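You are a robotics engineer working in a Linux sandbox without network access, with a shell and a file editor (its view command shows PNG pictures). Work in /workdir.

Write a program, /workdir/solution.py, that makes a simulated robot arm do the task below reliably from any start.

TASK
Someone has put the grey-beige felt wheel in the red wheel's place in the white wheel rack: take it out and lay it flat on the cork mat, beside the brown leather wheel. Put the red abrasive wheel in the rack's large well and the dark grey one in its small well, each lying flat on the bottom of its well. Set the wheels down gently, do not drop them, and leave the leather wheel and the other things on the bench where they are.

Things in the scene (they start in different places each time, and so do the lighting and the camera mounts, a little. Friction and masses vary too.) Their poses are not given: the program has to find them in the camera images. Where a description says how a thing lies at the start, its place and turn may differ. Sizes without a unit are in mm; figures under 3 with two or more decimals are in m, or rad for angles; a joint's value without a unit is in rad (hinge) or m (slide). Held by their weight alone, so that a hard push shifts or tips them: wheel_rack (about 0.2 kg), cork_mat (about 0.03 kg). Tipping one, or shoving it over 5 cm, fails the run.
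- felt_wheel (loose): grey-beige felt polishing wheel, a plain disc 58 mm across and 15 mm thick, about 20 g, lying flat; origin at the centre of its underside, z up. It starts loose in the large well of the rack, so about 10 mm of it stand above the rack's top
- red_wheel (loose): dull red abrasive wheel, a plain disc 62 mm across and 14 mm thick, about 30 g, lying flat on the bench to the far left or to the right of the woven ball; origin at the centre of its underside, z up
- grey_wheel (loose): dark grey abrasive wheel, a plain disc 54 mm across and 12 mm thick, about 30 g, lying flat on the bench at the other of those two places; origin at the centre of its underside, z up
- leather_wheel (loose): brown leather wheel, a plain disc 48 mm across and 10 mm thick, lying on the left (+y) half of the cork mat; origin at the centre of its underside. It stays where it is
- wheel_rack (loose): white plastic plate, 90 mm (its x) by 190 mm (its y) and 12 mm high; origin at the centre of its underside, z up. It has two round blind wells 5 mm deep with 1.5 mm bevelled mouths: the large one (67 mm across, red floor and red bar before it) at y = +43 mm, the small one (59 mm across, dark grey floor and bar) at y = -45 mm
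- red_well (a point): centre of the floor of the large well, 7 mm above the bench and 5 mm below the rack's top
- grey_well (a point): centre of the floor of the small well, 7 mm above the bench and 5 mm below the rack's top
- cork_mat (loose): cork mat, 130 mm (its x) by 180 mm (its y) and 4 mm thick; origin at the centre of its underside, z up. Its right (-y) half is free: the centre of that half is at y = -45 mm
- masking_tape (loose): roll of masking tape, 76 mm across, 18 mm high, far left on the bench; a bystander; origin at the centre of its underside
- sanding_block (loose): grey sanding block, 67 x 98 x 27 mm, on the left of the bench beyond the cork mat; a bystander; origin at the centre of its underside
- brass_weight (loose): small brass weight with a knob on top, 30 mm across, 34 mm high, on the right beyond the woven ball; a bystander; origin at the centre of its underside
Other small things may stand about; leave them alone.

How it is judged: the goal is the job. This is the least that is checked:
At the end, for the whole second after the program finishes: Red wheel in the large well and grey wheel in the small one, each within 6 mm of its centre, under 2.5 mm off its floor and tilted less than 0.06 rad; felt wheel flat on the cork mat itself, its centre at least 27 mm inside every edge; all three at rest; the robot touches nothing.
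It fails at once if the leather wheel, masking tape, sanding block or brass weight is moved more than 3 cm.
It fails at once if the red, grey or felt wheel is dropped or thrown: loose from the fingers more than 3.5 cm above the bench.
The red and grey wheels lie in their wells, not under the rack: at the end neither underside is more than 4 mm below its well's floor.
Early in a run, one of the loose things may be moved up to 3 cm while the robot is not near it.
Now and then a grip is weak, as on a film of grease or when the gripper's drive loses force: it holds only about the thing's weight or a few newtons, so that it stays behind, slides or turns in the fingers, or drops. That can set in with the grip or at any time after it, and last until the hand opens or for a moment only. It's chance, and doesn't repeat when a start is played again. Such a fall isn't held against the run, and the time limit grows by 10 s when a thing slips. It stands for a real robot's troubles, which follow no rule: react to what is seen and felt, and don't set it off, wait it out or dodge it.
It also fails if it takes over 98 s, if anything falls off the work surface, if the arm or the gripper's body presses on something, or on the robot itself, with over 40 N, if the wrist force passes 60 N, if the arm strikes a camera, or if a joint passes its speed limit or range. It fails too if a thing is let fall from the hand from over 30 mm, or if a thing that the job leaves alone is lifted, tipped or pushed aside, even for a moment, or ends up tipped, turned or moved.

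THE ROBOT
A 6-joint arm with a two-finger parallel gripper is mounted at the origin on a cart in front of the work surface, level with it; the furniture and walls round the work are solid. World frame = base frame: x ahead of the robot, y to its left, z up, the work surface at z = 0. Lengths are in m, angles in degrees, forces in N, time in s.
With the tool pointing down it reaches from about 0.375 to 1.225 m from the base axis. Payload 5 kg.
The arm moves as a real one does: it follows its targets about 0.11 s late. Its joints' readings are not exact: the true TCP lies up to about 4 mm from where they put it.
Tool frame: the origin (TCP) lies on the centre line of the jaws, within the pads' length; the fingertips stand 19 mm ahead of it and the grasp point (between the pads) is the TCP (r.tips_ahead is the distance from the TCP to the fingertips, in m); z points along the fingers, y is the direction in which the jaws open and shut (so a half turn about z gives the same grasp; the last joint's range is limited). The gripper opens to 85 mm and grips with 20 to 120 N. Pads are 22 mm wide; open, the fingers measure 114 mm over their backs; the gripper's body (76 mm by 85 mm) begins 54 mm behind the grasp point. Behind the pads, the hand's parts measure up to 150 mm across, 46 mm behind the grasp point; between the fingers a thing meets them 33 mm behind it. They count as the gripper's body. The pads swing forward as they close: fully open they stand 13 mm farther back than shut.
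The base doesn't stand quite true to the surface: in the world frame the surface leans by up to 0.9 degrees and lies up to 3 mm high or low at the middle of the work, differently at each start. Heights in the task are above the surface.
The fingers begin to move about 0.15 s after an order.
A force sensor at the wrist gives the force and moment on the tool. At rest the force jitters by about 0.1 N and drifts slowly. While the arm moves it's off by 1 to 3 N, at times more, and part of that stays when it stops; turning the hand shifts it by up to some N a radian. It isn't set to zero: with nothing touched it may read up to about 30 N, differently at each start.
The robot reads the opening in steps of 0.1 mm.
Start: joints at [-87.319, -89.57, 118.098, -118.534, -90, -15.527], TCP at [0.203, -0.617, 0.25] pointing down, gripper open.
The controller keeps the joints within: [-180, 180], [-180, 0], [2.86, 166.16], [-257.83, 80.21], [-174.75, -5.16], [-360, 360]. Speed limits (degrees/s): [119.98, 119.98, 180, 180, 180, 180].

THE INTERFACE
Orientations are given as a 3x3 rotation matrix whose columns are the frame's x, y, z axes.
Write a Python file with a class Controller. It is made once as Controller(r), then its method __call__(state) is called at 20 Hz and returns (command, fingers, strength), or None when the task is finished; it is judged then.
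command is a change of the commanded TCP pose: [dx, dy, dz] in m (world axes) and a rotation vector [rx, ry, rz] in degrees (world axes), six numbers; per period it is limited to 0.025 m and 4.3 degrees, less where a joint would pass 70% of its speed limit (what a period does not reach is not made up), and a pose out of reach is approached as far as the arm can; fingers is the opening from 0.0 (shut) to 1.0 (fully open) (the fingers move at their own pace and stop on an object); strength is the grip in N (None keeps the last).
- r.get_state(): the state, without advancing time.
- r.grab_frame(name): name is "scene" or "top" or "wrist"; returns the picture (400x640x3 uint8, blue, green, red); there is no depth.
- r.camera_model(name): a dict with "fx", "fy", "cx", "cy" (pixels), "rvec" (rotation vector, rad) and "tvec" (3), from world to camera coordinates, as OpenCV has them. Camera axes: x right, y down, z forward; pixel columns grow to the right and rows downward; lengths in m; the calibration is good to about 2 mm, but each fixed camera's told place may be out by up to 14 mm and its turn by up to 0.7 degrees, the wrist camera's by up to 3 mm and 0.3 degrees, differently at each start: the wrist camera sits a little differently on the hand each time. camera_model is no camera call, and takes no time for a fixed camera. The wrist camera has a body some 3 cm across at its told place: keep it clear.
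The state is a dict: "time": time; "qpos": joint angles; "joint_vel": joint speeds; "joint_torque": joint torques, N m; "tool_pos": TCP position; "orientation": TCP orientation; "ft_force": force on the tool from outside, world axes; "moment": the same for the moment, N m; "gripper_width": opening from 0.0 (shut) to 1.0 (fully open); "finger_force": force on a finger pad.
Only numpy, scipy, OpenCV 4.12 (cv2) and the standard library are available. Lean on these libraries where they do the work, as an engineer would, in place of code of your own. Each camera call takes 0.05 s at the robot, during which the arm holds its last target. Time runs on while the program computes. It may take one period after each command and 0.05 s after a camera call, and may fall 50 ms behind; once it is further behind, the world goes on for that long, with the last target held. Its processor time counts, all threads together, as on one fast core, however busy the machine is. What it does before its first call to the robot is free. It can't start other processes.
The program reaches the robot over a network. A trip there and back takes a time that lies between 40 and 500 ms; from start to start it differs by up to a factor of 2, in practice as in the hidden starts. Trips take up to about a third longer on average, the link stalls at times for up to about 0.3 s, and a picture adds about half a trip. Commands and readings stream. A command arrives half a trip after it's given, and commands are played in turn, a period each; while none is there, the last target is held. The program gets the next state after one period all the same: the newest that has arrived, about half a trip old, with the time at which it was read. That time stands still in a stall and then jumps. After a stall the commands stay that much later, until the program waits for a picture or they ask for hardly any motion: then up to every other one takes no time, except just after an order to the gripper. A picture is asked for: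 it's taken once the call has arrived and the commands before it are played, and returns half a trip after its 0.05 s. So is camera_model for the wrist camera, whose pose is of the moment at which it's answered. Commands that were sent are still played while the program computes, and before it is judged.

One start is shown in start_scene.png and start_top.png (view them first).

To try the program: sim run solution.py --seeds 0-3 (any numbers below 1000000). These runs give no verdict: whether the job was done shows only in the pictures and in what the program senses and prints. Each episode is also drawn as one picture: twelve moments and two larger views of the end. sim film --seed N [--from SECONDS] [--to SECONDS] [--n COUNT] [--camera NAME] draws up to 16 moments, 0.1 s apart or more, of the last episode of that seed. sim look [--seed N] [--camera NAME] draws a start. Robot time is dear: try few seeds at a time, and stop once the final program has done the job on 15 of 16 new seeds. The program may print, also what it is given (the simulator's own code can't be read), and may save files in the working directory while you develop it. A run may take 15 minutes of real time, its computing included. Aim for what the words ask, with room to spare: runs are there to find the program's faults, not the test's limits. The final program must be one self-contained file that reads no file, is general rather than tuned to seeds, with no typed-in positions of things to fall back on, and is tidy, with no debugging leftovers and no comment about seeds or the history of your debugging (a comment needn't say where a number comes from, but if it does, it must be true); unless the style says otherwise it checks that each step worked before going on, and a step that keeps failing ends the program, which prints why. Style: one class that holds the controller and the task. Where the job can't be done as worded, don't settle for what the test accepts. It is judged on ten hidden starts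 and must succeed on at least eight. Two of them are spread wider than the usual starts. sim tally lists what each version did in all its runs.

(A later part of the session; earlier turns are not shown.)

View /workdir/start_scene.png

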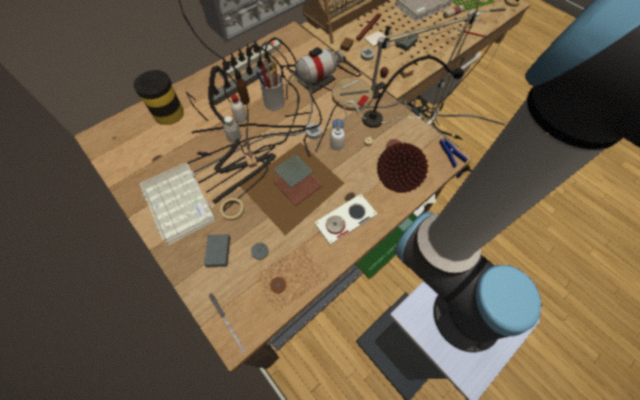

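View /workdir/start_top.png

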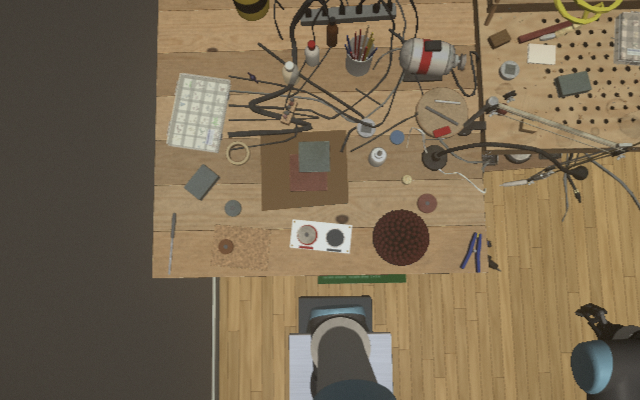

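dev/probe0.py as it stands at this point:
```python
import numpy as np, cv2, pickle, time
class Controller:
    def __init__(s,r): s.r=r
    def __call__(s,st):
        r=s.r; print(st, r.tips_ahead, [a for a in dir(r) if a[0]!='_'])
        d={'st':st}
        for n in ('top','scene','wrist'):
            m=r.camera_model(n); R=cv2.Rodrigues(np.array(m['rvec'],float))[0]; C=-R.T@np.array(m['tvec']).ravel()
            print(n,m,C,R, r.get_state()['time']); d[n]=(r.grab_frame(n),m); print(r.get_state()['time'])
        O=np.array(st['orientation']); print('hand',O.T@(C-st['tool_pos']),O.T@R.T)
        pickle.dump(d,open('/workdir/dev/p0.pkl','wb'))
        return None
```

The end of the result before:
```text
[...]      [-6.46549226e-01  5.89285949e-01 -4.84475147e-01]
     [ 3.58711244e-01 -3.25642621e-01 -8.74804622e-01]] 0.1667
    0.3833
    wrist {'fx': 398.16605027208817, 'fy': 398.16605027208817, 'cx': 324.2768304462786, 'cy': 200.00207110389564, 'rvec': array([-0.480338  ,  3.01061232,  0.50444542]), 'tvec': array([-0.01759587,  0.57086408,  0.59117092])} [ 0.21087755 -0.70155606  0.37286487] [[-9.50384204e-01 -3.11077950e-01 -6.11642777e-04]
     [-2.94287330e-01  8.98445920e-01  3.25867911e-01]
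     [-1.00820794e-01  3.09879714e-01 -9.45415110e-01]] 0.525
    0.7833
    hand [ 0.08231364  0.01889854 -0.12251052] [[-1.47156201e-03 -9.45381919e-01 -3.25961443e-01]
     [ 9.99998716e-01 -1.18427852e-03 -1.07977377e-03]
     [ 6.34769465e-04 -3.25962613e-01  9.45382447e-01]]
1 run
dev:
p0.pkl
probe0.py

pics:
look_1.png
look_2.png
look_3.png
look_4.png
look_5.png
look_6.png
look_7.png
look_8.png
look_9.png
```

```bash
cd /workdir; cat > dev/rect.py <<'E'
import pickle,cv2,numpy as np
d=pickle.load(open('dev/p0.pkl','rb'))
out=[]
for n in ('top','scene'):
    im,m=d[n]
    K=np.array([[m['fx'],0,m['cx']],[0,m['fy'],m['cy']],[0,0,1]]);R=cv2.Rodrigues(m['rvec'])[0]
    A=np.array([[0,-.001,1.0],[-.001,0,.7],[0,0,1]])
    H=K@np.c_[R[:,0],R[:,1],m['tvec']]@A
    o=cv2.warpPerspective(im,H,(1400,700),flags=cv2.WARP_INVERSE_MAP|cv2.INTER_CUBIC)
    for k in range(0,1400,100): cv2.line(o,(k,0),(k,8),(255,255,255)); cv2.putText(o,'%.1f'%(.7-k/1000),(k,20),0,.5,(255,255,255))
    for k in range(0,700,100): cv2.putText(o,'-%.1f'%(1-k/1000),(0,k+4),0,.5,(255,255,255))
    out.append(o)
cv2.imwrite('z.png',np.vstack(out))
E
python3 dev/rect.py
```

View /workdir/z.png

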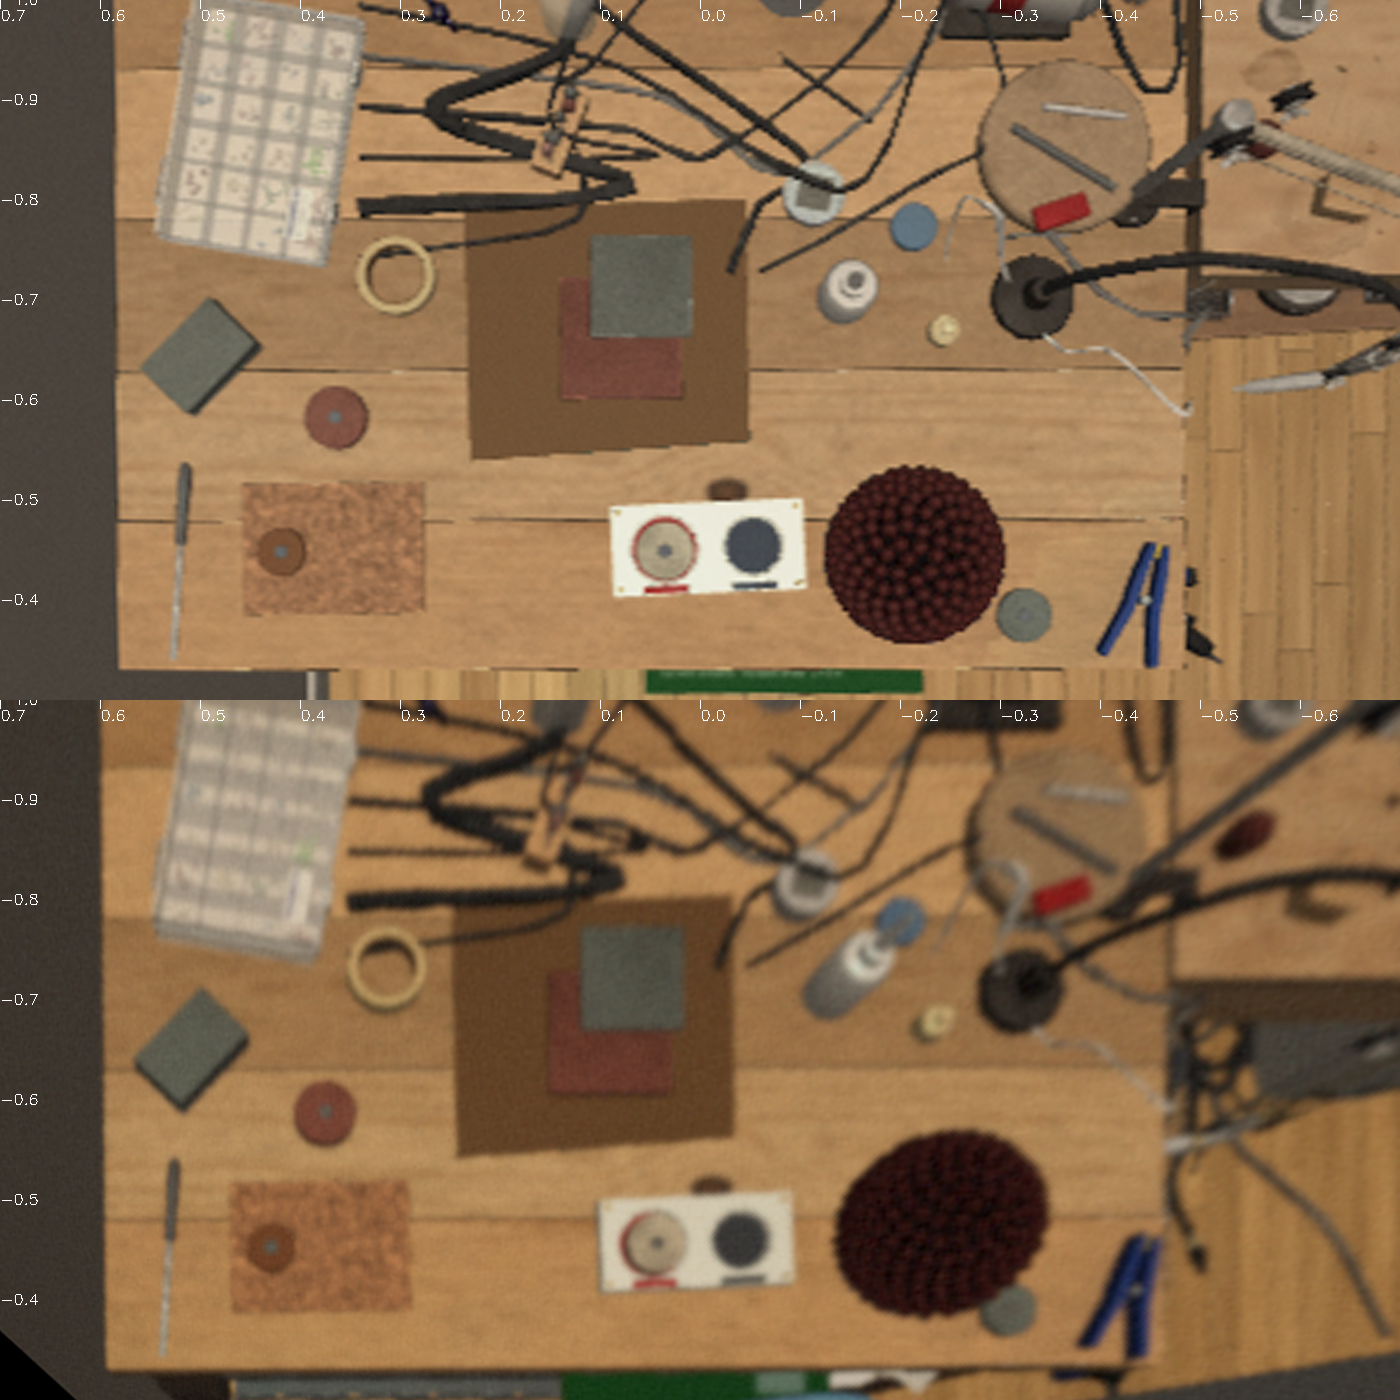

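```bash
cd /workdir; cat > dev/probe1.py <<'E'
import numpy as np, cv2, pickle, time
from scipy.spatial.transform import Rotation as Rot
def down(yaw):
    c,s=np.cos(np.radians(yaw)),np.sin(np.radians(yaw)); return np.array([[c,s,0],[s,-c,0],[0,0,-1.]])
class Controller:
    def __init__(s,r): s.r=r; s.g=None; s.f=1.; s.log=[]; s.pics=[]
    def __call__(s,st):
        s.st=st
        if s.g is None: s.p=st['tool_pos'].copy(); s.R=st['orientation'].copy(); s.g=s.run()
        c=next(s.g,None)
        s.log.append((st,s.p.copy(),s.f))
        if c is None:
            pickle.dump((s.log,s.pics),open('/workdir/dev/p1.pkl','wb')); return None
        return c,s.f,40
    def move(s,p,yaw,v=.3):
        d=np.array(p)-s.p; rv=Rot.from_matrix(down(yaw)@s.R.T).as_rotvec(degrees=True)
        n=int(max(np.linalg.norm(d)/v*1.57,np.linalg.norm(rv)/80*1.57,.4)*20)+1
        u=np.diff(.5-.5*np.cos(np.linspace(0,np.pi,n+1)))
        for k in u:
            s.p=s.p+d*k; yield np.r_[d*k,rv*k]
        s.R=down(yaw)
    def wait(s,n):
        for _ in range(n): yield np.zeros(6)
    def pic(s,name):
        yield from s.wait(10)
        im=s.r.grab_frame('wrist'); m=s.r.camera_model('wrist'); st=s.r.get_state()
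        R=cv2.Rodrigues(m['rvec'])[0]; C=-R.T@m['tvec']; O=st['orientation']
        print(name,round(st['time'],2),'err',((st['tool_pos']-s.p)*1e3).round(2),'hand',(O.T@(C-st['tool_pos'])*1e3).round(2),Rot.from_matrix(O.T@R.T).as_rotvec(degrees=True).round(2),st['gripper_width']*85,st['finger_force'])
        s.pics.append((name,im,m,st))
    def touch(s,z0):
        yield from s.wait(8); f0=s.st['ft_force'][2]
        while s.st['ft_force'][2]-f0<4 and s.p[2]>z0:
            s.p[2]-=.0002; yield np.array([0,0,-.0002,0,0,0])
        yield from s.wait(10)
        print('touch',s.st['time'],s.p,s.st['tool_pos'],s.st['ft_force'][2]-f0,s.st['gripper_width']*85)
    def run(s):
        yield from s.move([.385,-.33,.25],-110); yield from s.pic('grey_hi')
        yield from s.move([.45,0,.25],0); yield from s.pic('rack_hi')
        yield from s.move([.45,.03,.10],0); yield from s.pic('rack_lo')
        yield from s.move([.45,.0,.10],90); yield from s.pic('rack_lo90')
        yield from s.move([.45,.35,.16],90); yield from s.pic('mat')
        yield from s.move([.58,.365,.10],0); yield from s.pic('red10')
        yield from s.move([.58,.365,.10],90); yield from s.pic('red10_90')
        yield from s.move([.58,.365,.05],90); yield from s.pic('red5')
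        yield from s.move([.58,.365,.018],90,.05); yield from s.touch(-.005); z=s.st['tool_pos'][2]
        yield from s.pic('red_touch')
        yield from s.move([.58,.365,z+.0075+.007],90,.05); yield from s.pic('red_pre')
        s.f=0; yield from s.wait(14); yield from s.pic('red_grip')
        yield from s.move([.58,.365,.06],90,.1); yield from s.pic('red_lift')
        yield from s.move([.58,.365,z+.02],90,.1); yield from s.touch(0); yield from s.pic('red_down')
        s.f=1; yield from s.wait(14)
        yield from s.move([.58,.365,.08],90,.1)
        s.f=58/85; yield from s.move([.48,.19,.08],90); yield from s.pic('w58')
        yield from s.move([.48,.19,.024],90,.1); yield from s.touch(0)
        yield from s.move([.48,.19,.03],90,.1); s.f=1; yield from s.wait(10)
        yield from s.move([.48,.19,.016],90,.1); yield from s.touch(-.005)
        yield from s.move([.48,.19,.05],90,.1)
E
sim run dev/probe1.py --seeds 3; python3 -c "
import pickle,cv2,numpy as np
log,p=pickle.load(open('dev/p1.pkl','rb'))
L=[x[1] for x in p];L+=[L[0]*0]*(15-len(L))
cv2.imwrite('z.png',np.vstack([np.hstack(L[i:i+3]) for i in range(0,15,3)]))"
```

View /workdir/z.png

```text
seed 3: ran (48.88 s)
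  peaks (forces smoothed over 0.04 s; joint_speed as a share of its limit): {'wrist_N': 55.64, 'joint_speed': 0.45}
  printed:
    grey_hi 2.62 err [-0. -0.  0.] hand [  82.31   18.9  -122.51] [-14.89 -14.97  89.17] 84.94227166276346 0.0
    rack_hi 5.69 err [-0.  0.  0.] hand [  82.31   18.9  -122.51] [-14.89 -14.97  89.17] 84.94227166276346 0.0
    rack_lo 7.46 err [-0.  0. -0.] hand [  82.31   18.9  -122.51] [-14.89 -14.97  89.17] 84.94227166276346 0.0
    rack_lo90 10.17 err [-0.  0.  0.] hand [  82.31   18.9  -122.51] [-14.89 -14.97  89.17] 84.94227166276346 0.0
    mat 12.91 err [-0. -0. -0.] hand [  82.32   18.9  -122.51] [-14.89 -14.97  89.17] 84.94227166276346 0.0
    red10 15.65 err [-0.    0.01 -0.  ] hand [  82.32   18.9  -122.51] [-14.89 -14.97  89.18] 84.94227166276346 0.0
    red10_90 18.33 err [ 0. -0.  0.] hand [  82.32   18.89 -122.5 ] [-14.89 -14.97  89.17] 84.94227166276346 0.0
    red5 19.68 err [-0. -0. -0.] hand [  82.32   18.9  -122.51] [-14.89 -14.97  89.17] 84.94227166276346 0.0
    touch 22.3667 [0.58  0.365 0.015] [0.58047757 0.36522257 0.01570577] 16.611257924746315 84.94227166276346
    red_touch 23.23 err [0.48 0.22 0.71] hand [  82.32   18.89 -122.51] [-14.89 -14.97  89.17] 84.94227166276346 8.382515315897763
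    red_pre 24.61 err [-0.01  0.   -0.  ] hand [  82.31   18.9  -122.51] [-14.89 -14.97  89.17] 84.94227166276346 0.0
    red_grip 26.16 err [-0.01 -0.   -0.  ] hand [  82.31   18.9  -122.51] [-14.89 -14.97  89.17] 0.0 0.0
    red_lift 27.54 err [-0.  0.  0.] hand [  82.31   18.9  -122.51] [-14.89 -14.97  89.17] 0.0 0.0
    touch 30.6583 [0.58       0.365      0.02870577] [0.58079355 0.36531242 0.029683  ] 18.03945723574478 -0.0
    red_down 31.56 err [0.79 0.31 0.97] hand [  82.32   18.9  -122.51] [-14.89 -14.97  89.17] -0.0 8.979605517815799
    w58 35.08 err [-0.01  0.   -0.  ] hand [  82.31   18.9  -122.51] [-14.89 -14.97  89.18] 57.94730679156909 0.0
    touch 40.6333 [0.48  0.19  0.009] [0.48057057 0.19001578 0.0099112 ] 50.26848827467912 57.94730679156909
    touch 46.6333 [0.48   0.19   0.0012] [0.48023973 0.19001424 0.00179389] 37.62613581967388 84.94227166276346
seed 3 drawn, picture: /workdir/pics/film_2_3.png
1 run
```

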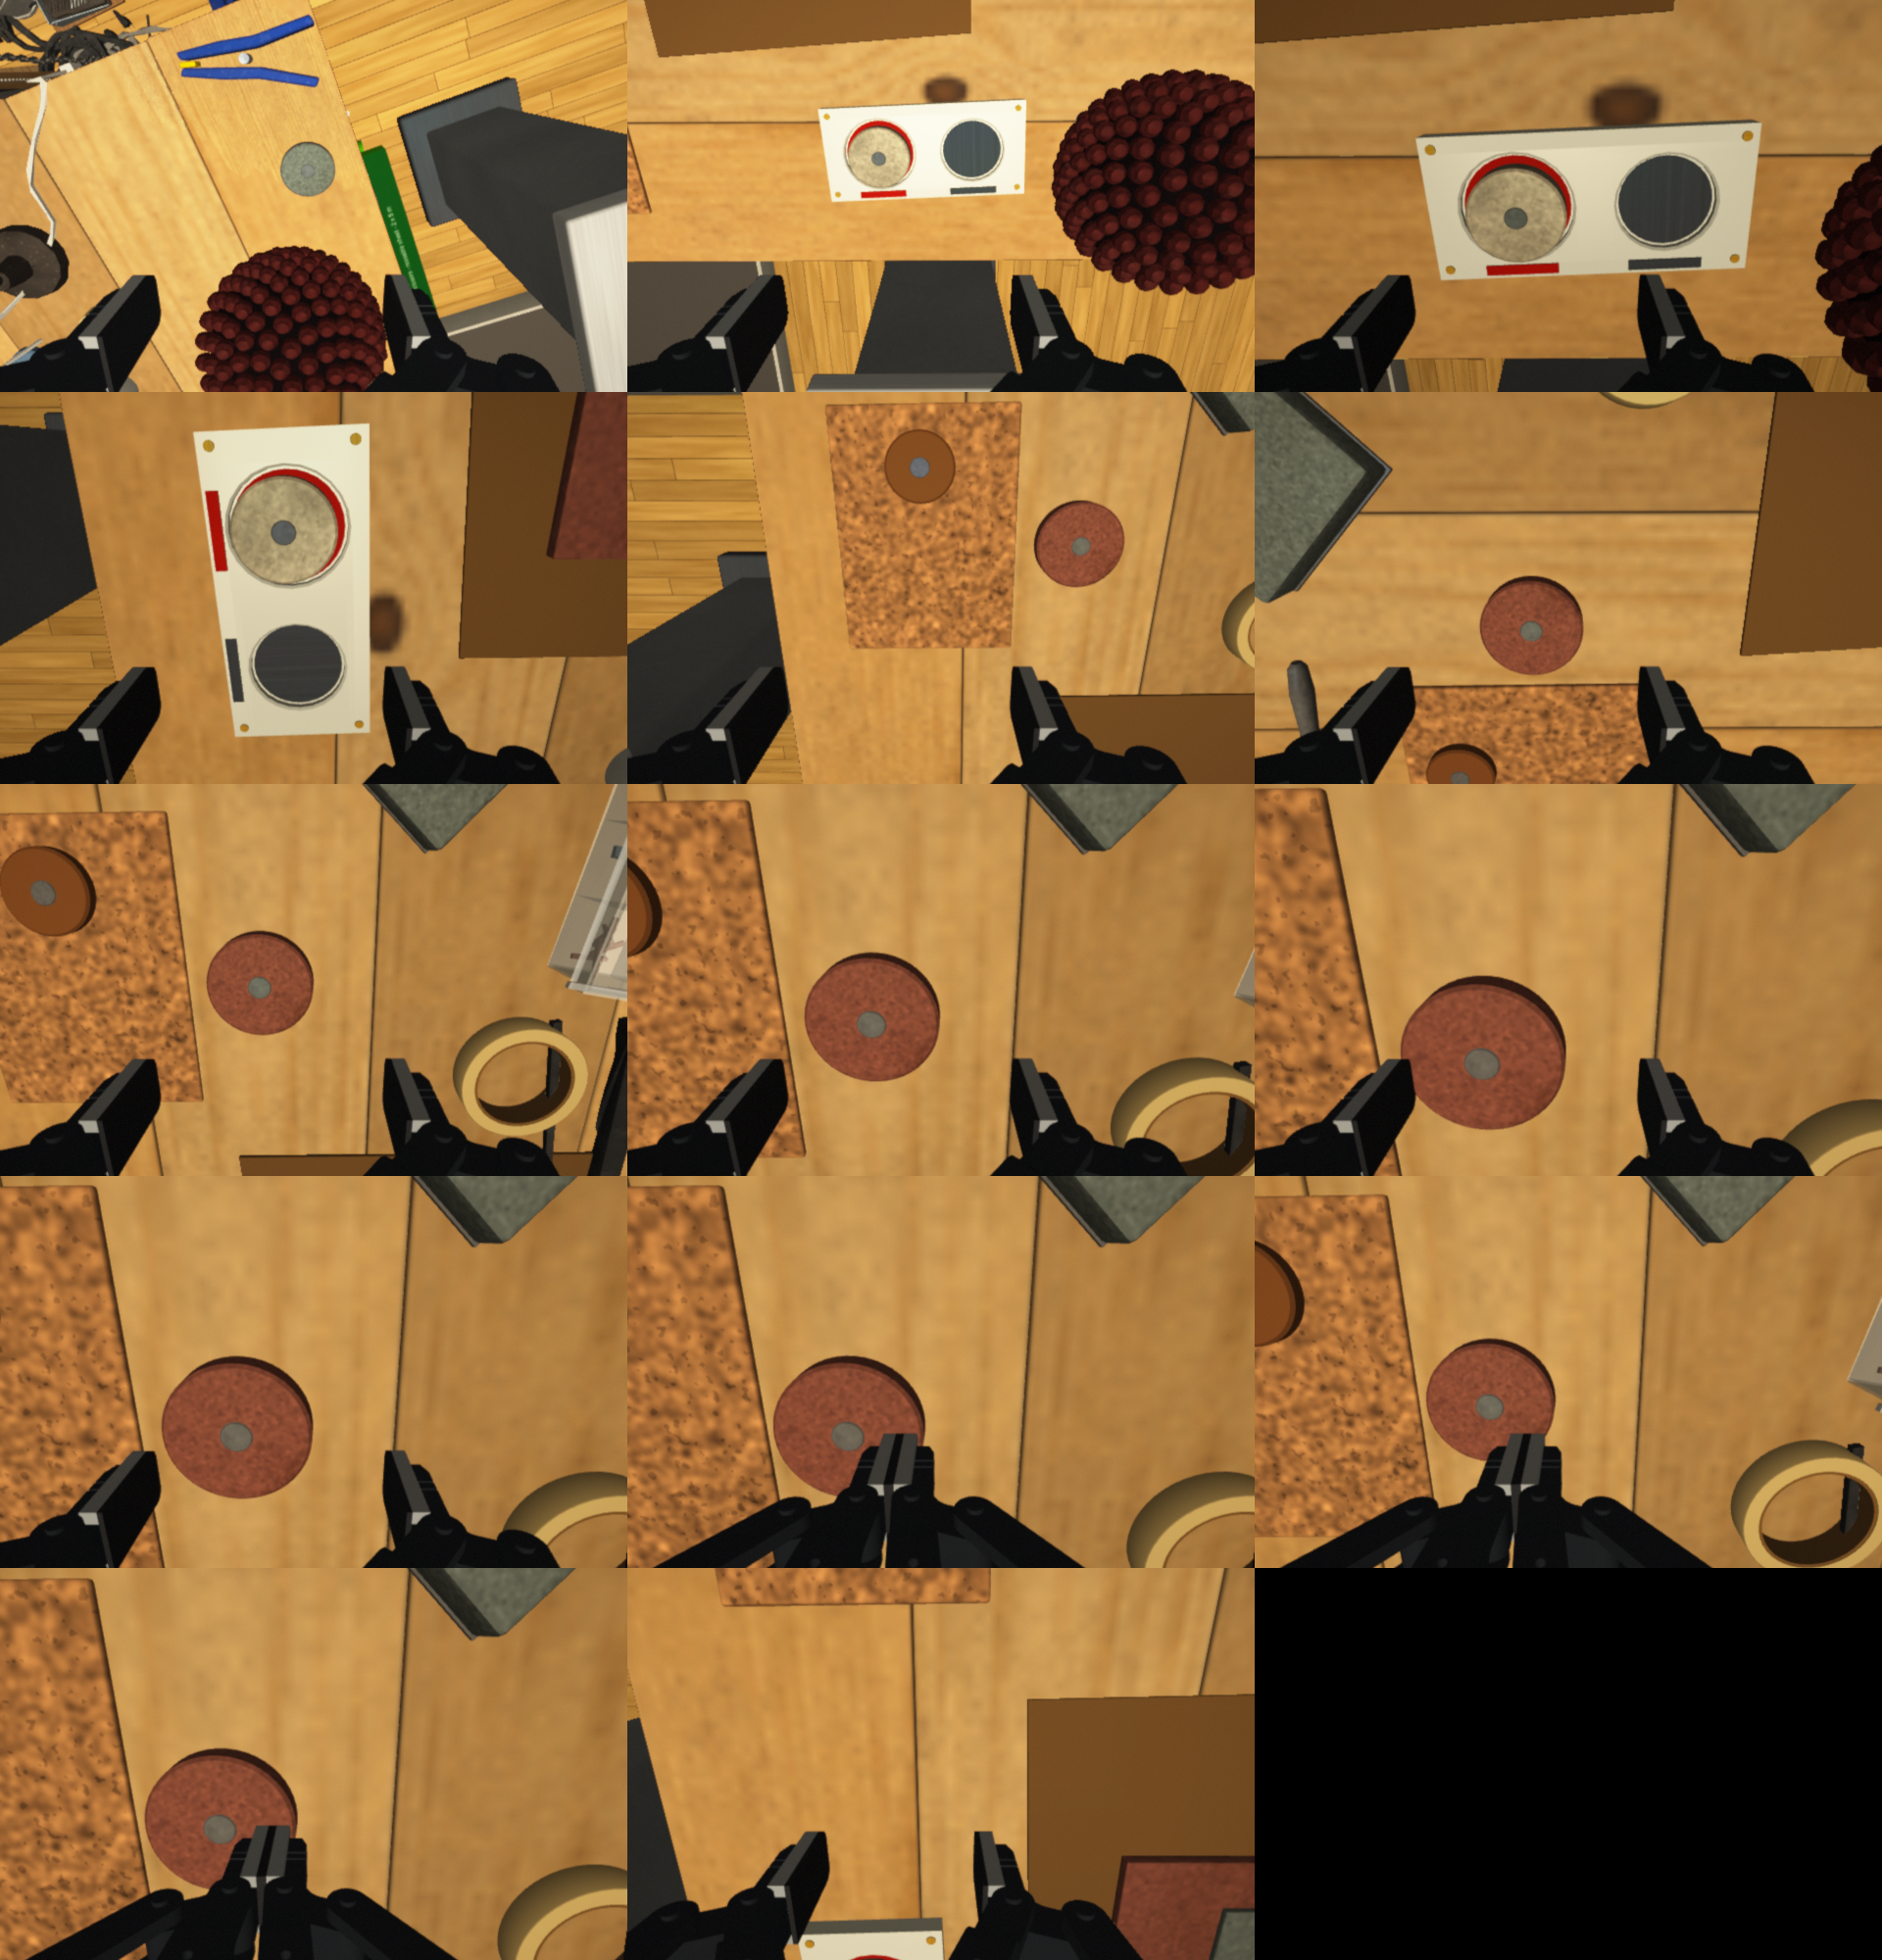

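```bash
cd /workdir; python3 -c "
import pickle,cv2,numpy as np
np.set_printoptions(precision=2,suppress=True,linewidth=200)
log,p=pickle.load(open('dev/p1.pkl','rb'))
for st,c,f in log:
  t=st['time']
  if 1.5<t<2.7 or 21.4<t<23 or 24.5<t<25.8 or 30<t<30.8 or 31.5<t<32.6 or 39.3<t<41 or 45.5<t<46.8: print('%.3f'%t,c*1e3,st['tool_pos']*1e3,st['ft_force'],'%.1f %.1f'%(st['gripper_width']*85,st['finger_force']),f)
"
python3 -c "
import pickle,cv2,numpy as np
log,p=pickle.load(open('/workdir/dev/p1.pkl','rb'))
cv2.imwrite('/workdir/z.png',np.vstack([cv2.resize(p[2][1][100:320,140:540],None,fx=4,fy=4,interpolation=cv2.INTER_CUBIC),cv2.resize(p[8][1][180:400,50:450],None,fx=4,fy=4,interpolation=cv2.INTER_CUBIC)]))"
```

View /workdir/z.png

```text
1.542 [ 381.9  -334.9   250.01] [ 358.37 -372.39  250.09] [ 2.27 -2.24 -1.08] 84.9 0.0 1.0
1.600 [ 383.62 -332.18  250.  ] [ 364.49 -362.66  250.07] [ 1.8  -0.83  2.06] 84.9 0.0 1.0
1.642 [ 384.65 -330.55  250.  ] [ 368.41 -356.4   250.05] [ 1.83 -0.03  0.42] 84.9 0.0 1.0
1.700 [ 385. -330.  250.] [ 373.26 -348.7   250.05] [3.24 0.23 1.51] 84.9 0.0 1.0
1.742 [ 385. -330.  250.] [ 376.21 -343.98  250.04] [ 3.79 -1.27  1.09] 84.9 0.0 1.0
1.783 [ 385. -330.  250.] [ 378.74 -339.96  250.03] [ 2.88  0.1  -0.16] 84.9 0.0 1.0
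1.833 [ 385. -330.  250.] [ 381.19 -336.08  250.03] [ 2.56 -1.11  0.37] 84.9 0.0 1.0
1.875 [ 385. -330.  250.] [ 382.71 -333.62  250.02] [ 3.03 -0.43 -0.8 ] 84.9 0.0 1.0
1.950 [ 385. -330.  250.] [ 384.32 -331.04  250.01] [ 2.78 -0.86  0.15] 84.9 0.0 1.0
1.992 [ 385. -330.  250.] [ 384.7  -330.44  250.  ] [ 2.44 -0.05 -0.  ] 84.9 0.0 1.0
2.042 [ 385. -330.  250.] [ 384.9  -330.14  250.01] [ 2.11 -0.53 -0.08] 84.9 0.0 1.0
2.092 [ 385. -330.  250.] [ 384.97 -330.03  250.01] [ 2.32 -0.64  0.  ] 84.9 0.0 1.0
2.150 [ 385. -330.  250.] [ 384.99 -330.    250.01] [ 2.15 -0.51 -0.12] 84.9 0.0 1.0
2.192 [ 385. -330.  250.] [ 385. -330.  250.] [ 2.26 -0.47 -0.18] 84.9 0.0 1.0
2.242 [ 385.08 -329.58  250.  ] [ 385. -330.  250.] [ 2.21 -0.52 -0.26] 84.9 0.0 1.0
2.667 [ 385.33 -328.32  250.  ] [ 385. -330.  250.] [ 2.15 -0.41 -0.31] 84.9 0.0 1.0
21.417 [580.  365.   16.6] [580.   365.01  17.77] [ 1.14 -0.71  0.15] 84.9 0.0 1.0
21.458 [580.  365.   16.4] [580.01 365.    17.62] [ 1.13 -0.76  0.3 ] 84.9 0.0 1.0
21.525 [580.  365.   16.2] [580.   365.    17.36] [ 1.17 -0.95 -0.02] 84.9 0.0 1.0
21.575 [580. 365.  16.] [580.   365.    17.16] [ 0.94 -0.62  0.12] 84.9 0.0 1.0
21.625 [580.  365.   15.8] [580.   365.    16.96] [ 0.98 -0.85  0.2 ] 84.9 0.0 1.0
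21.683 [580.  365.   15.6] [580.   365.    16.73] [ 1.04 -0.85  0.23] 84.9 0.0 1.0
21.700 [580.  365.   15.4] [580.   365.    16.66] [ 1.19 -0.74  0.3 ] 84.9 0.0 1.0
21.775 [580.  365.   15.2] [579.99 365.    16.36] [ 1.08 -0.63  0.14] 84.9 0.0 1.0
21.817 [580. 365.  15.] [580.   365.    16.19] [ 1.09 -0.75  0.37] 84.9 0.0 1.0
21.883 [580. 365.  15.] [580.02 365.01  15.96] [ 0.07 -1.16  4.79] 84.9 2.3 1.0
21.925 [580. 365.  15.] [580.1  365.05  15.9 ] [-0.92 -1.31  7.57] 84.9 3.7 1.0
21.975 [580. 365.  15.] [580.19 365.1   15.83] [-1.66 -1.66 10.58] 84.9 5.2 1.0
22.008 [580. 365.  15.] [580.25 365.12  15.79] [-2.06 -1.78 12.67] 84.9 6.3 1.0
22.075 [580. 365.  15.] [580.38 365.18  15.71] [-3.01 -2.12 15.98] 84.9 8.1 1.0
22.092 [580. 365.  15.] [580.41 365.19  15.71] [-3.16 -2.23 16.28] 84.9 8.2 1.0
22.175 [580. 365.  15.] [580.48 365.22  15.71] [-3.15 -2.16 16.83] 84.9 8.4 1.0
22.217 [580. 365.  15.] [580.47 365.23  15.7 ] [-3.48 -2.3  16.75] 84.9 8.4 1.0
22.258 [580. 365.  15.] [580.48 365.22  15.71] [-3.32 -2.21 16.84] 84.9 8.4 1.0
22.317 [580. 365.  15.] [580.48 365.22  15.71] [-3.23 -2.34 16.86] 84.9 8.4 1.0
22.367 [580. 365.  15.] [580.48 365.22  15.71] [-3.14 -2.22 16.63] 84.9 8.4 1.0
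22.408 [580. 365.  15.] [580.48 365.22  15.71] [-3.31 -2.27 16.82] 84.9 8.4 1.0
22.483 [580. 365.  15.] [580.48 365.22  15.71] [-3.35 -2.31 16.85] 84.9 8.4 1.0
22.525 [580. 365.  15.] [580.47 365.23  15.71] [-3.16 -2.37 16.97] 84.9 8.4 1.0
22.575 [580. 365.  15.] [580.48 365.23  15.71] [-3.14 -2.25 16.66] 84.9 8.4 1.0
22.625 [580. 365.  15.] [580.48 365.23  15.71] [-3.23 -2.02 16.62] 84.9 8.4 1.0
22.667 [580. 365.  15.] [580.48 365.23  15.71] [-3.23 -2.15 16.93] 84.9 8.4 1.0
22.725 [580. 365.  15.] [580.47 365.22  15.7 ] [-3.26 -2.26 16.61] 84.9 8.4 1.0
22.767 [580. 365.  15.] [580.48 365.22  15.71] [-3.21 -2.24 16.72] 84.9 8.4 1.0
22.800 [580. 365.  15.] [580.48 365.23  15.71] [-3.13 -2.31 16.8 ] 84.9 8.4 1.0
22.883 [580.   365.    15.37] [580.48 365.22  15.71] [-3.37 -2.23 16.82] 84.9 8.4 1.0
24.658 [580.   365.    30.21] [580.  365.   30.2] [ 0.85 -0.59  0.02] 84.9 0.0 0
24.700 [580.   365.    30.21] [580.   365.    30.21] [ 1.21 -0.71  0.  ] 84.9 0.0 0
24.758 [580.   365.    30.21] [580.   365.    30.21] [ 0.95 -0.8   0.02] 84.9 0.0 0
24.783 [580.   365.    30.21] [580.  365.   30.2] [ 0.95 -0.69 -0.01] 84.9 0.0 0
24.850 [580.   365.    30.21] [580.   365.    30.21] [ 1.04 -0.72  0.11] 84.9 0.0 0
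24.900 [580.   365.    30.21] [580.  365.   30.2] [ 1.13 -0.65 -0.13] 83.7 0.0 0
24.942 [580.   365.    30.21] [580.   365.    30.21] [ 1.15 -0.68 -0.16] 78.4 0.0 0
25.000 [580.   365.    30.21] [580.  365.   30.2] [ 1.03 -0.79 -0.03] 70.5 0.0 0
25.058 [580.   365.    30.21] [580.  365.   30.2] [ 1.06 -0.57 -0.1 ] 62.3 0.0 0
25.100 [580.   365.    30.21] [579.99 365.    30.2 ] [ 1.09 -0.67  0.04] 56.4 0.0 0
25.142 [580.   365.    30.21] [580.  365.   30.2] [ 1.   -0.85  0.03] 50.0 0.0 0
25.200 [580.   365.    30.21] [579.99 365.    30.2 ] [ 1.01 -0.69 -0.05] 41.1 0.0 0
25.258 [580.   365.    30.21] [580.   365.    30.21] [ 1.13 -0.95 -0.09] 32.1 0.0 0
25.308 [580.   365.    30.21] [580.   364.99  30.21] [ 1.   -0.73 -0.06] 24.2 0.0 0
25.333 [580.   365.    30.21] [580.   365.    30.21] [ 1.1  -0.74  0.25] 20.1 0.1 0
25.375 [580.   365.    30.21] [580.1  365.03  30.28] [ 1.77 -0.72  1.31] 13.6 0.6 0
25.450 [580.   365.    30.21] [580.04 365.01  30.25] [ 1.08 -0.63  0.03] 2.1 0.0 0
25.483 [580.   365.    30.21] [580.01 365.    30.22] [ 1.03 -0.98  0.01] 0.1 0.0 0
25.550 [580.   365.    30.21] [580.   365.    30.21] [ 1.03 -0.67 -0.02] 0.0 0.0 0
25.583 [580.   365.    30.21] [580.   365.    30.21] [ 1.04 -0.68 -0.14] 0.0 0.0 0
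25.633 [580.   365.    30.21] [580.   365.    30.21] [ 1.12 -0.8  -0.13] 0.0 0.0 0
25.692 [580.   365.    30.21] [580.   365.    30.21] [ 1.16 -0.79  0.03] 0.0 0.0 0
25.733 [580.   365.    30.21] [580.  365.   30.2] [ 0.88 -0.82 -0.09] 0.0 0.0 0
30.017 [580.   365.    29.11] [580.  365.   30.3] [ 1.12 -0.8   0.47] 0.0 0.0 0
30.058 [580.   365.    28.91] [580.   365.    30.13] [ 1.18 -0.56  0.32] 0.0 0.0 0
30.125 [580.   365.    28.71] [580.02 365.    29.89] [ 0.57 -1.53  3.66] -0.0 1.6 0
30.167 [580.   365.    28.71] [580.13 365.03  29.84] [-0.39 -1.43  7.02] -0.0 3.3 0
30.225 [580.   365.    28.71] [580.28 365.1   29.79] [-1.3  -1.7  10.16] -0.0 4.9 0
30.275 [580.   365.    28.71] [580.41 365.16  29.75] [-2.17 -1.83 13.05] -0.0 6.4 0
30.308 [580.   365.    28.71] [580.49 365.19  29.72] [-2.65 -1.93 14.91] -0.0 7.4 0
30.367 [580.   365.    28.71] [580.64 365.25  29.68] [-3.   -1.87 17.85] -0.0 8.9 0
30.417 [580.   365.    28.71] [580.74 365.29  29.68] [-2.88 -1.92 18.05] -0.0 9.0 0
30.458 [580.   365.    28.71] [580.77 365.31  29.68] [-2.81 -1.86 18.07] -0.0 9.0 0
30.517 [580.   365.    28.71] [580.79 365.31  29.68] [-2.99 -1.71 17.99] -0.0 9.0 0
30.567 [580.   365.    28.71] [580.79 365.31  29.68] [-3.03 -1.76 18.11] -0.0 9.0 0
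30.625 [580.   365.    28.71] [580.79 365.32  29.68] [-2.84 -1.74 18.19] -0.0 9.0 0
30.658 [580.   365.    28.71] [580.79 365.31  29.68] [-3.04 -1.89 18.17] -0.0 9.0 0
30.725 [580.   365.    28.71] [580.79 365.32  29.68] [-2.99 -1.84 17.96] -0.0 9.0 0
30.767 [580.   365.    28.71] [580.79 365.31  29.68] [-2.91 -1.95 18.03] -0.0 9.0 0
31.600 [580.   365.    28.71] [580.79 365.31  29.68] [-2.95 -1.76 18.09] -0.0 9.0 1
31.658 [580.   365.    28.71] [580.79 365.31  29.69] [-2.94 -1.63 18.07] -0.0 9.0 1
31.717 [580.   365.    28.71] [580.79 365.31  29.68] [-2.91 -1.81 17.91] -0.0 9.0 1
31.767 [580.   365.    28.71] [580.79 365.31  29.68] [-2.88 -1.81 18.12] -0.0 9.0 1
31.808 [580.   365.    28.71] [580.79 365.31  29.68] [-3.06 -1.78 17.98] -0.0 9.0 1
31.858 [580.   365.    28.71] [580.8  365.32  29.68] [-2.22 -1.3  20.84] 2.3 10.8 1
31.900 [580.   365.    28.71] [580.99 365.38  29.84] [-0.87 -0.75 18.51] 8.1 9.3 1
31.950 [580.   365.    28.71] [581.06 365.38  29.84] [ 4.24 -0.78 10.31] 15.5 4.9 1
32.000 [580.   365.    28.71] [580.92 365.27  29.62] [ 2.37 -0.81  5.69] 23.2 2.7 1
32.058 [580.   365.    28.71] [580.41 365.12  29.14] [ 0.83 -0.81 -0.02] 31.9 0.0 1
32.108 [580.   365.    28.71] [580.1  365.03  28.84] [ 1.21 -1.07  0.29] 39.3 0.0 1
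32.167 [580.   365.    28.71] [580.01 365.    28.74] [ 1.01 -0.87  0.15] 47.9 0.0 1
32.208 [580.   365.    28.71] [580.   365.    28.72] [ 1.03 -0.84  0.1 ] 54.1 0.0 1
32.258 [580.   365.    29.14] [579.99 365.    28.7 ] [ 1.05 -0.8   0.  ] 61.5 0.0 1
32.308 [580.   365.    30.44] [579.99 365.    28.71] [ 1.11 -0.79  0.14] 68.5 0.0 1
32.367 [580.   365.    32.55] [579.99 365.    28.7 ] [ 1.03 -0.84 -0.01] 76.5 0.0 1
32.417 [580.  365.   35.4] [580.   365.    28.71] [ 1.15 -0.76  0.15] 82.8 0.0 1
32.467 [580.  365.   38.9] [579.99 365.    28.76] [ 0.94 -0.71  0.1 ] 84.9 0.0 1
32.475 [580.   365.    42.92] [579.98 365.    28.78] [ 1.06 -1.    0.12] 84.9 0.0 1
32.558 [580.   365.    47.33] [579.91 364.97  29.75] [ 1.17 -1.19 -0.48] 84.9 0.0 1
39.308 [480. 190.  12.] [479.99 190.    13.76] [ 1.06 -0.91  0.33] 57.9 0.0 0.6823529411764706
39.350 [480.  190.   11.8] [480.  190.   13.6] [ 1.26 -1.    0.26] 57.9 0.0 0.6823529411764706
39.408 [480.  190.   11.6] [479.99 190.    13.36] [ 1.09 -0.51  0.32] 57.9 0.0 0.6823529411764706
39.483 [480.  190.   11.4] [479.99 190.    13.06] [ 0.89 -0.69  0.16] 57.9 0.0 0.6823529411764706
39.533 [480.  190.   11.2] [479.99 190.    12.86] [ 0.78 -0.66  0.33] 57.9 0.0 0.6823529411764706
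39.592 [480. 190.  11.] [479.99 190.    12.63] [ 1.1  -0.74  0.35] 57.9 0.0 0.6823529411764706
39.642 [480.  190.   10.8] [479.99 190.    12.43] [ 0.99 -0.47  0.41] 57.9 0.0 0.6823529411764706
39.683 [480.  190.   10.6] [479.99 190.    12.26] [ 0.82 -0.72  0.78] 57.9 0.0 0.6823529411764706
39.733 [480.  190.   10.4] [479.99 190.    12.06] [ 0.71 -0.69  0.49] 57.9 0.0 0.6823529411764706
39.783 [480.  190.   10.2] [479.99 190.    11.86] [ 1.06 -0.93  0.29] 57.9 0.0 0.6823529411764706
39.833 [480. 190.  10.] [479.99 190.    11.66] [ 0.84 -0.83  0.1 ] 57.9 0.0 0.6823529411764706
39.883 [480.  190.    9.8] [479.99 190.    11.46] [ 0.73 -0.82  0.25] 57.9 0.0 0.6823529411764706
39.942 [480.  190.    9.6] [479.99 190.    11.23] [ 0.89 -0.87  0.29] 57.9 0.0 0.6823529411764706
39.992 [480.  190.    9.4] [479.99 190.    11.03] [ 0.93 -0.88  0.48] 57.9 0.0 0.6823529411764706
40.042 [480.  190.    9.2] [479.99 190.    10.82] [ 0.83 -0.93  0.3 ] 57.9 0.0 0.6823529411764706
40.067 [480. 190.   9.] [479.99 190.    10.73] [ 0.79 -0.83  0.31] 57.9 0.0 0.6823529411764706
40.100 [480. 190.   9.] [480.01 190.    10.61] [-0.46 -1.3   4.41] 57.9 2.1 0.6823529411764706
40.183 [480. 190.   9.] [480.16 190.    10.44] [-6.19 -1.95 15.85] 57.9 7.9 0.6823529411764706
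40.225 [480. 190.   9.] [480.22 190.    10.37] [-8.43 -1.94 20.91] 57.9 10.5 0.6823529411764706
40.283 [480. 190.   9.] [480.3  190.01  10.26] [-12.06  -2.62  28.15] 57.9 14.0 0.6823529411764706
40.333 [480. 190.   9.] [480.37 190.01  10.17] [-14.55  -3.22  33.93] 57.9 17.0 0.6823529411764706
40.375 [480. 190.   9.] [480.43 190.01  10.09] [-17.22  -3.67  38.92] 57.9 19.5 0.6823529411764706
40.425 [480. 190.   9.] [480.5  190.01  10.  ] [-20.15  -3.98  44.95] 57.9 22.6 0.6823529411764706
40.483 [480. 190.   9.] [480.56 190.02   9.93] [-22.47  -4.57  49.43] 57.9 24.8 0.6823529411764706
40.533 [480. 190.   9.] [480.57 190.02   9.92] [-22.92  -4.53  50.45] 57.9 25.3 0.6823529411764706
40.575 [480. 190.   9.] [480.57 190.02   9.91] [-23.19  -4.69  50.51] 57.9 25.3 0.6823529411764706
40.633 [480.   190.     9.63] [480.57 190.02   9.91] [-23.16  -4.66  50.42] 57.9 25.2 0.6823529411764706
40.683 [480.   190.    11.46] [480.57 190.02   9.91] [-23.09  -4.71  50.35] 57.9 25.2 0.6823529411764706
40.717 [480.   190.    14.25] [480.58 190.02   9.92] [-22.93  -4.62  50.22] 57.9 25.2 0.6823529411764706
40.750 [480.   190.    17.68] [480.57 190.02   9.92] [-23.02  -4.74  50.27] 57.9 25.2 0.6823529411764706
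40.808 [480.   190.    21.32] [480.55 190.02   9.96] [-21.99  -4.36  47.36] 57.9 23.7 0.6823529411764706
40.850 [480.   190.    24.75] [480.42 190.02  10.14] [-16.74  -3.09  34.36] 57.9 17.1 0.6823529411764706
40.933 [480.   190.    27.54] [479.91 190.01  11.66] [ 1.41 -0.42 -0.14] 57.9 0.0 0.6823529411764706
40.983 [480.   190.    29.37] [479.87 189.99  13.92] [ 1.14 -1.17  0.26] 57.9 0.0 0.6823529411764706
45.525 [480.  190.    3.4] [479.99 190.     4.63] [ 0.88 -0.78  0.3 ] 84.9 0.0 1
45.583 [480.  190.    3.2] [479.98 190.     4.39] [ 0.88 -0.88  0.23] 84.9 0.0 1
45.633 [480. 190.   3.] [479.99 190.     4.19] [ 0.93 -0.76  0.3 ] 84.9 0.0 1
45.683 [480.  190.    2.8] [479.99 190.     4.  ] [ 1.13 -1.06  0.23] 84.9 0.0 1
45.742 [480.  190.    2.6] [479.98 190.     3.76] [ 0.94 -0.75  0.36] 84.9 0.0 1
45.792 [480.  190.    2.4] [479.99 190.     3.56] [ 1.28 -0.76  0.2 ] 84.9 0.0 1
45.833 [480.  190.    2.2] [479.98 190.     3.39] [ 1.11 -0.74  0.23] 84.9 0.0 1
45.875 [480. 190.   2.] [479.98 190.     3.23] [ 1.15 -0.84  0.41] 84.9 0.0 1
45.925 [480.  190.    1.8] [479.99 190.     3.03] [ 0.87 -0.78  0.38] 84.9 0.0 1
45.975 [480.  190.    1.6] [479.99 190.     2.83] [ 0.98 -0.83  0.33] 84.9 0.0 1
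46.033 [480.  190.    1.4] [479.99 190.     2.6 ] [ 1.07 -1.01  0.27] 84.9 0.0 1
46.075 [480.  190.    1.2] [479.99 190.     2.43] [ 0.89 -0.57  0.2 ] 84.9 0.0 1
46.142 [480.  190.    1.2] [480.03 190.     2.2 ] [-2.46 -1.34  7.46] 84.9 3.7 1
46.167 [480.  190.    1.2] [480.06 190.     2.14] [-4.98 -1.55 11.81] 84.9 5.9 1
46.225 [480.  190.    1.2] [480.12 190.     2.03] [-9.55 -2.32 20.64] 84.9 10.3 1
46.283 [480.  190.    1.2] [480.17 190.     1.93] [-13.97  -2.94  28.9 ] 84.9 14.4 1
46.333 [480.  190.    1.2] [480.22 190.01   1.84] [-17.51  -3.21  35.26] 84.9 17.7 1
46.383 [480.  190.    1.2] [480.24 190.01   1.8 ] [-18.92  -3.49  37.68] 84.9 18.9 1
46.433 [480.  190.    1.2] [480.24 190.01   1.8 ] [-19.08  -3.89  38.17] 84.9 19.1 1
46.483 [480.  190.    1.2] [480.24 190.01   1.79] [-19.11  -3.77  37.91] 84.9 19.0 1
46.542 [480.  190.    1.2] [480.24 190.02   1.79] [-19.13  -3.83  37.65] 84.9 19.0 1
46.575 [480.  190.    1.2] [480.24 190.01   1.79] [-18.98  -3.77  37.72] 84.9 18.9 1
46.633 [480.   190.     1.67] [480.24 190.01   1.79] [-19.03  -3.98  37.85] 84.9 18.9 1
46.675 [480.   190.     3.06] [480.24 190.02   1.79] [-18.95  -3.75  37.73] 84.9 18.9 1
46.742 [480.   190.     5.31] [480.24 190.01   1.8 ] [-18.94  -3.76  37.87] 84.9 18.9 1
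46.792 [480.   190.     8.35] [480.24 190.01   1.8 ] [-19.1   -3.72  37.85] 84.9 18.9 1
```

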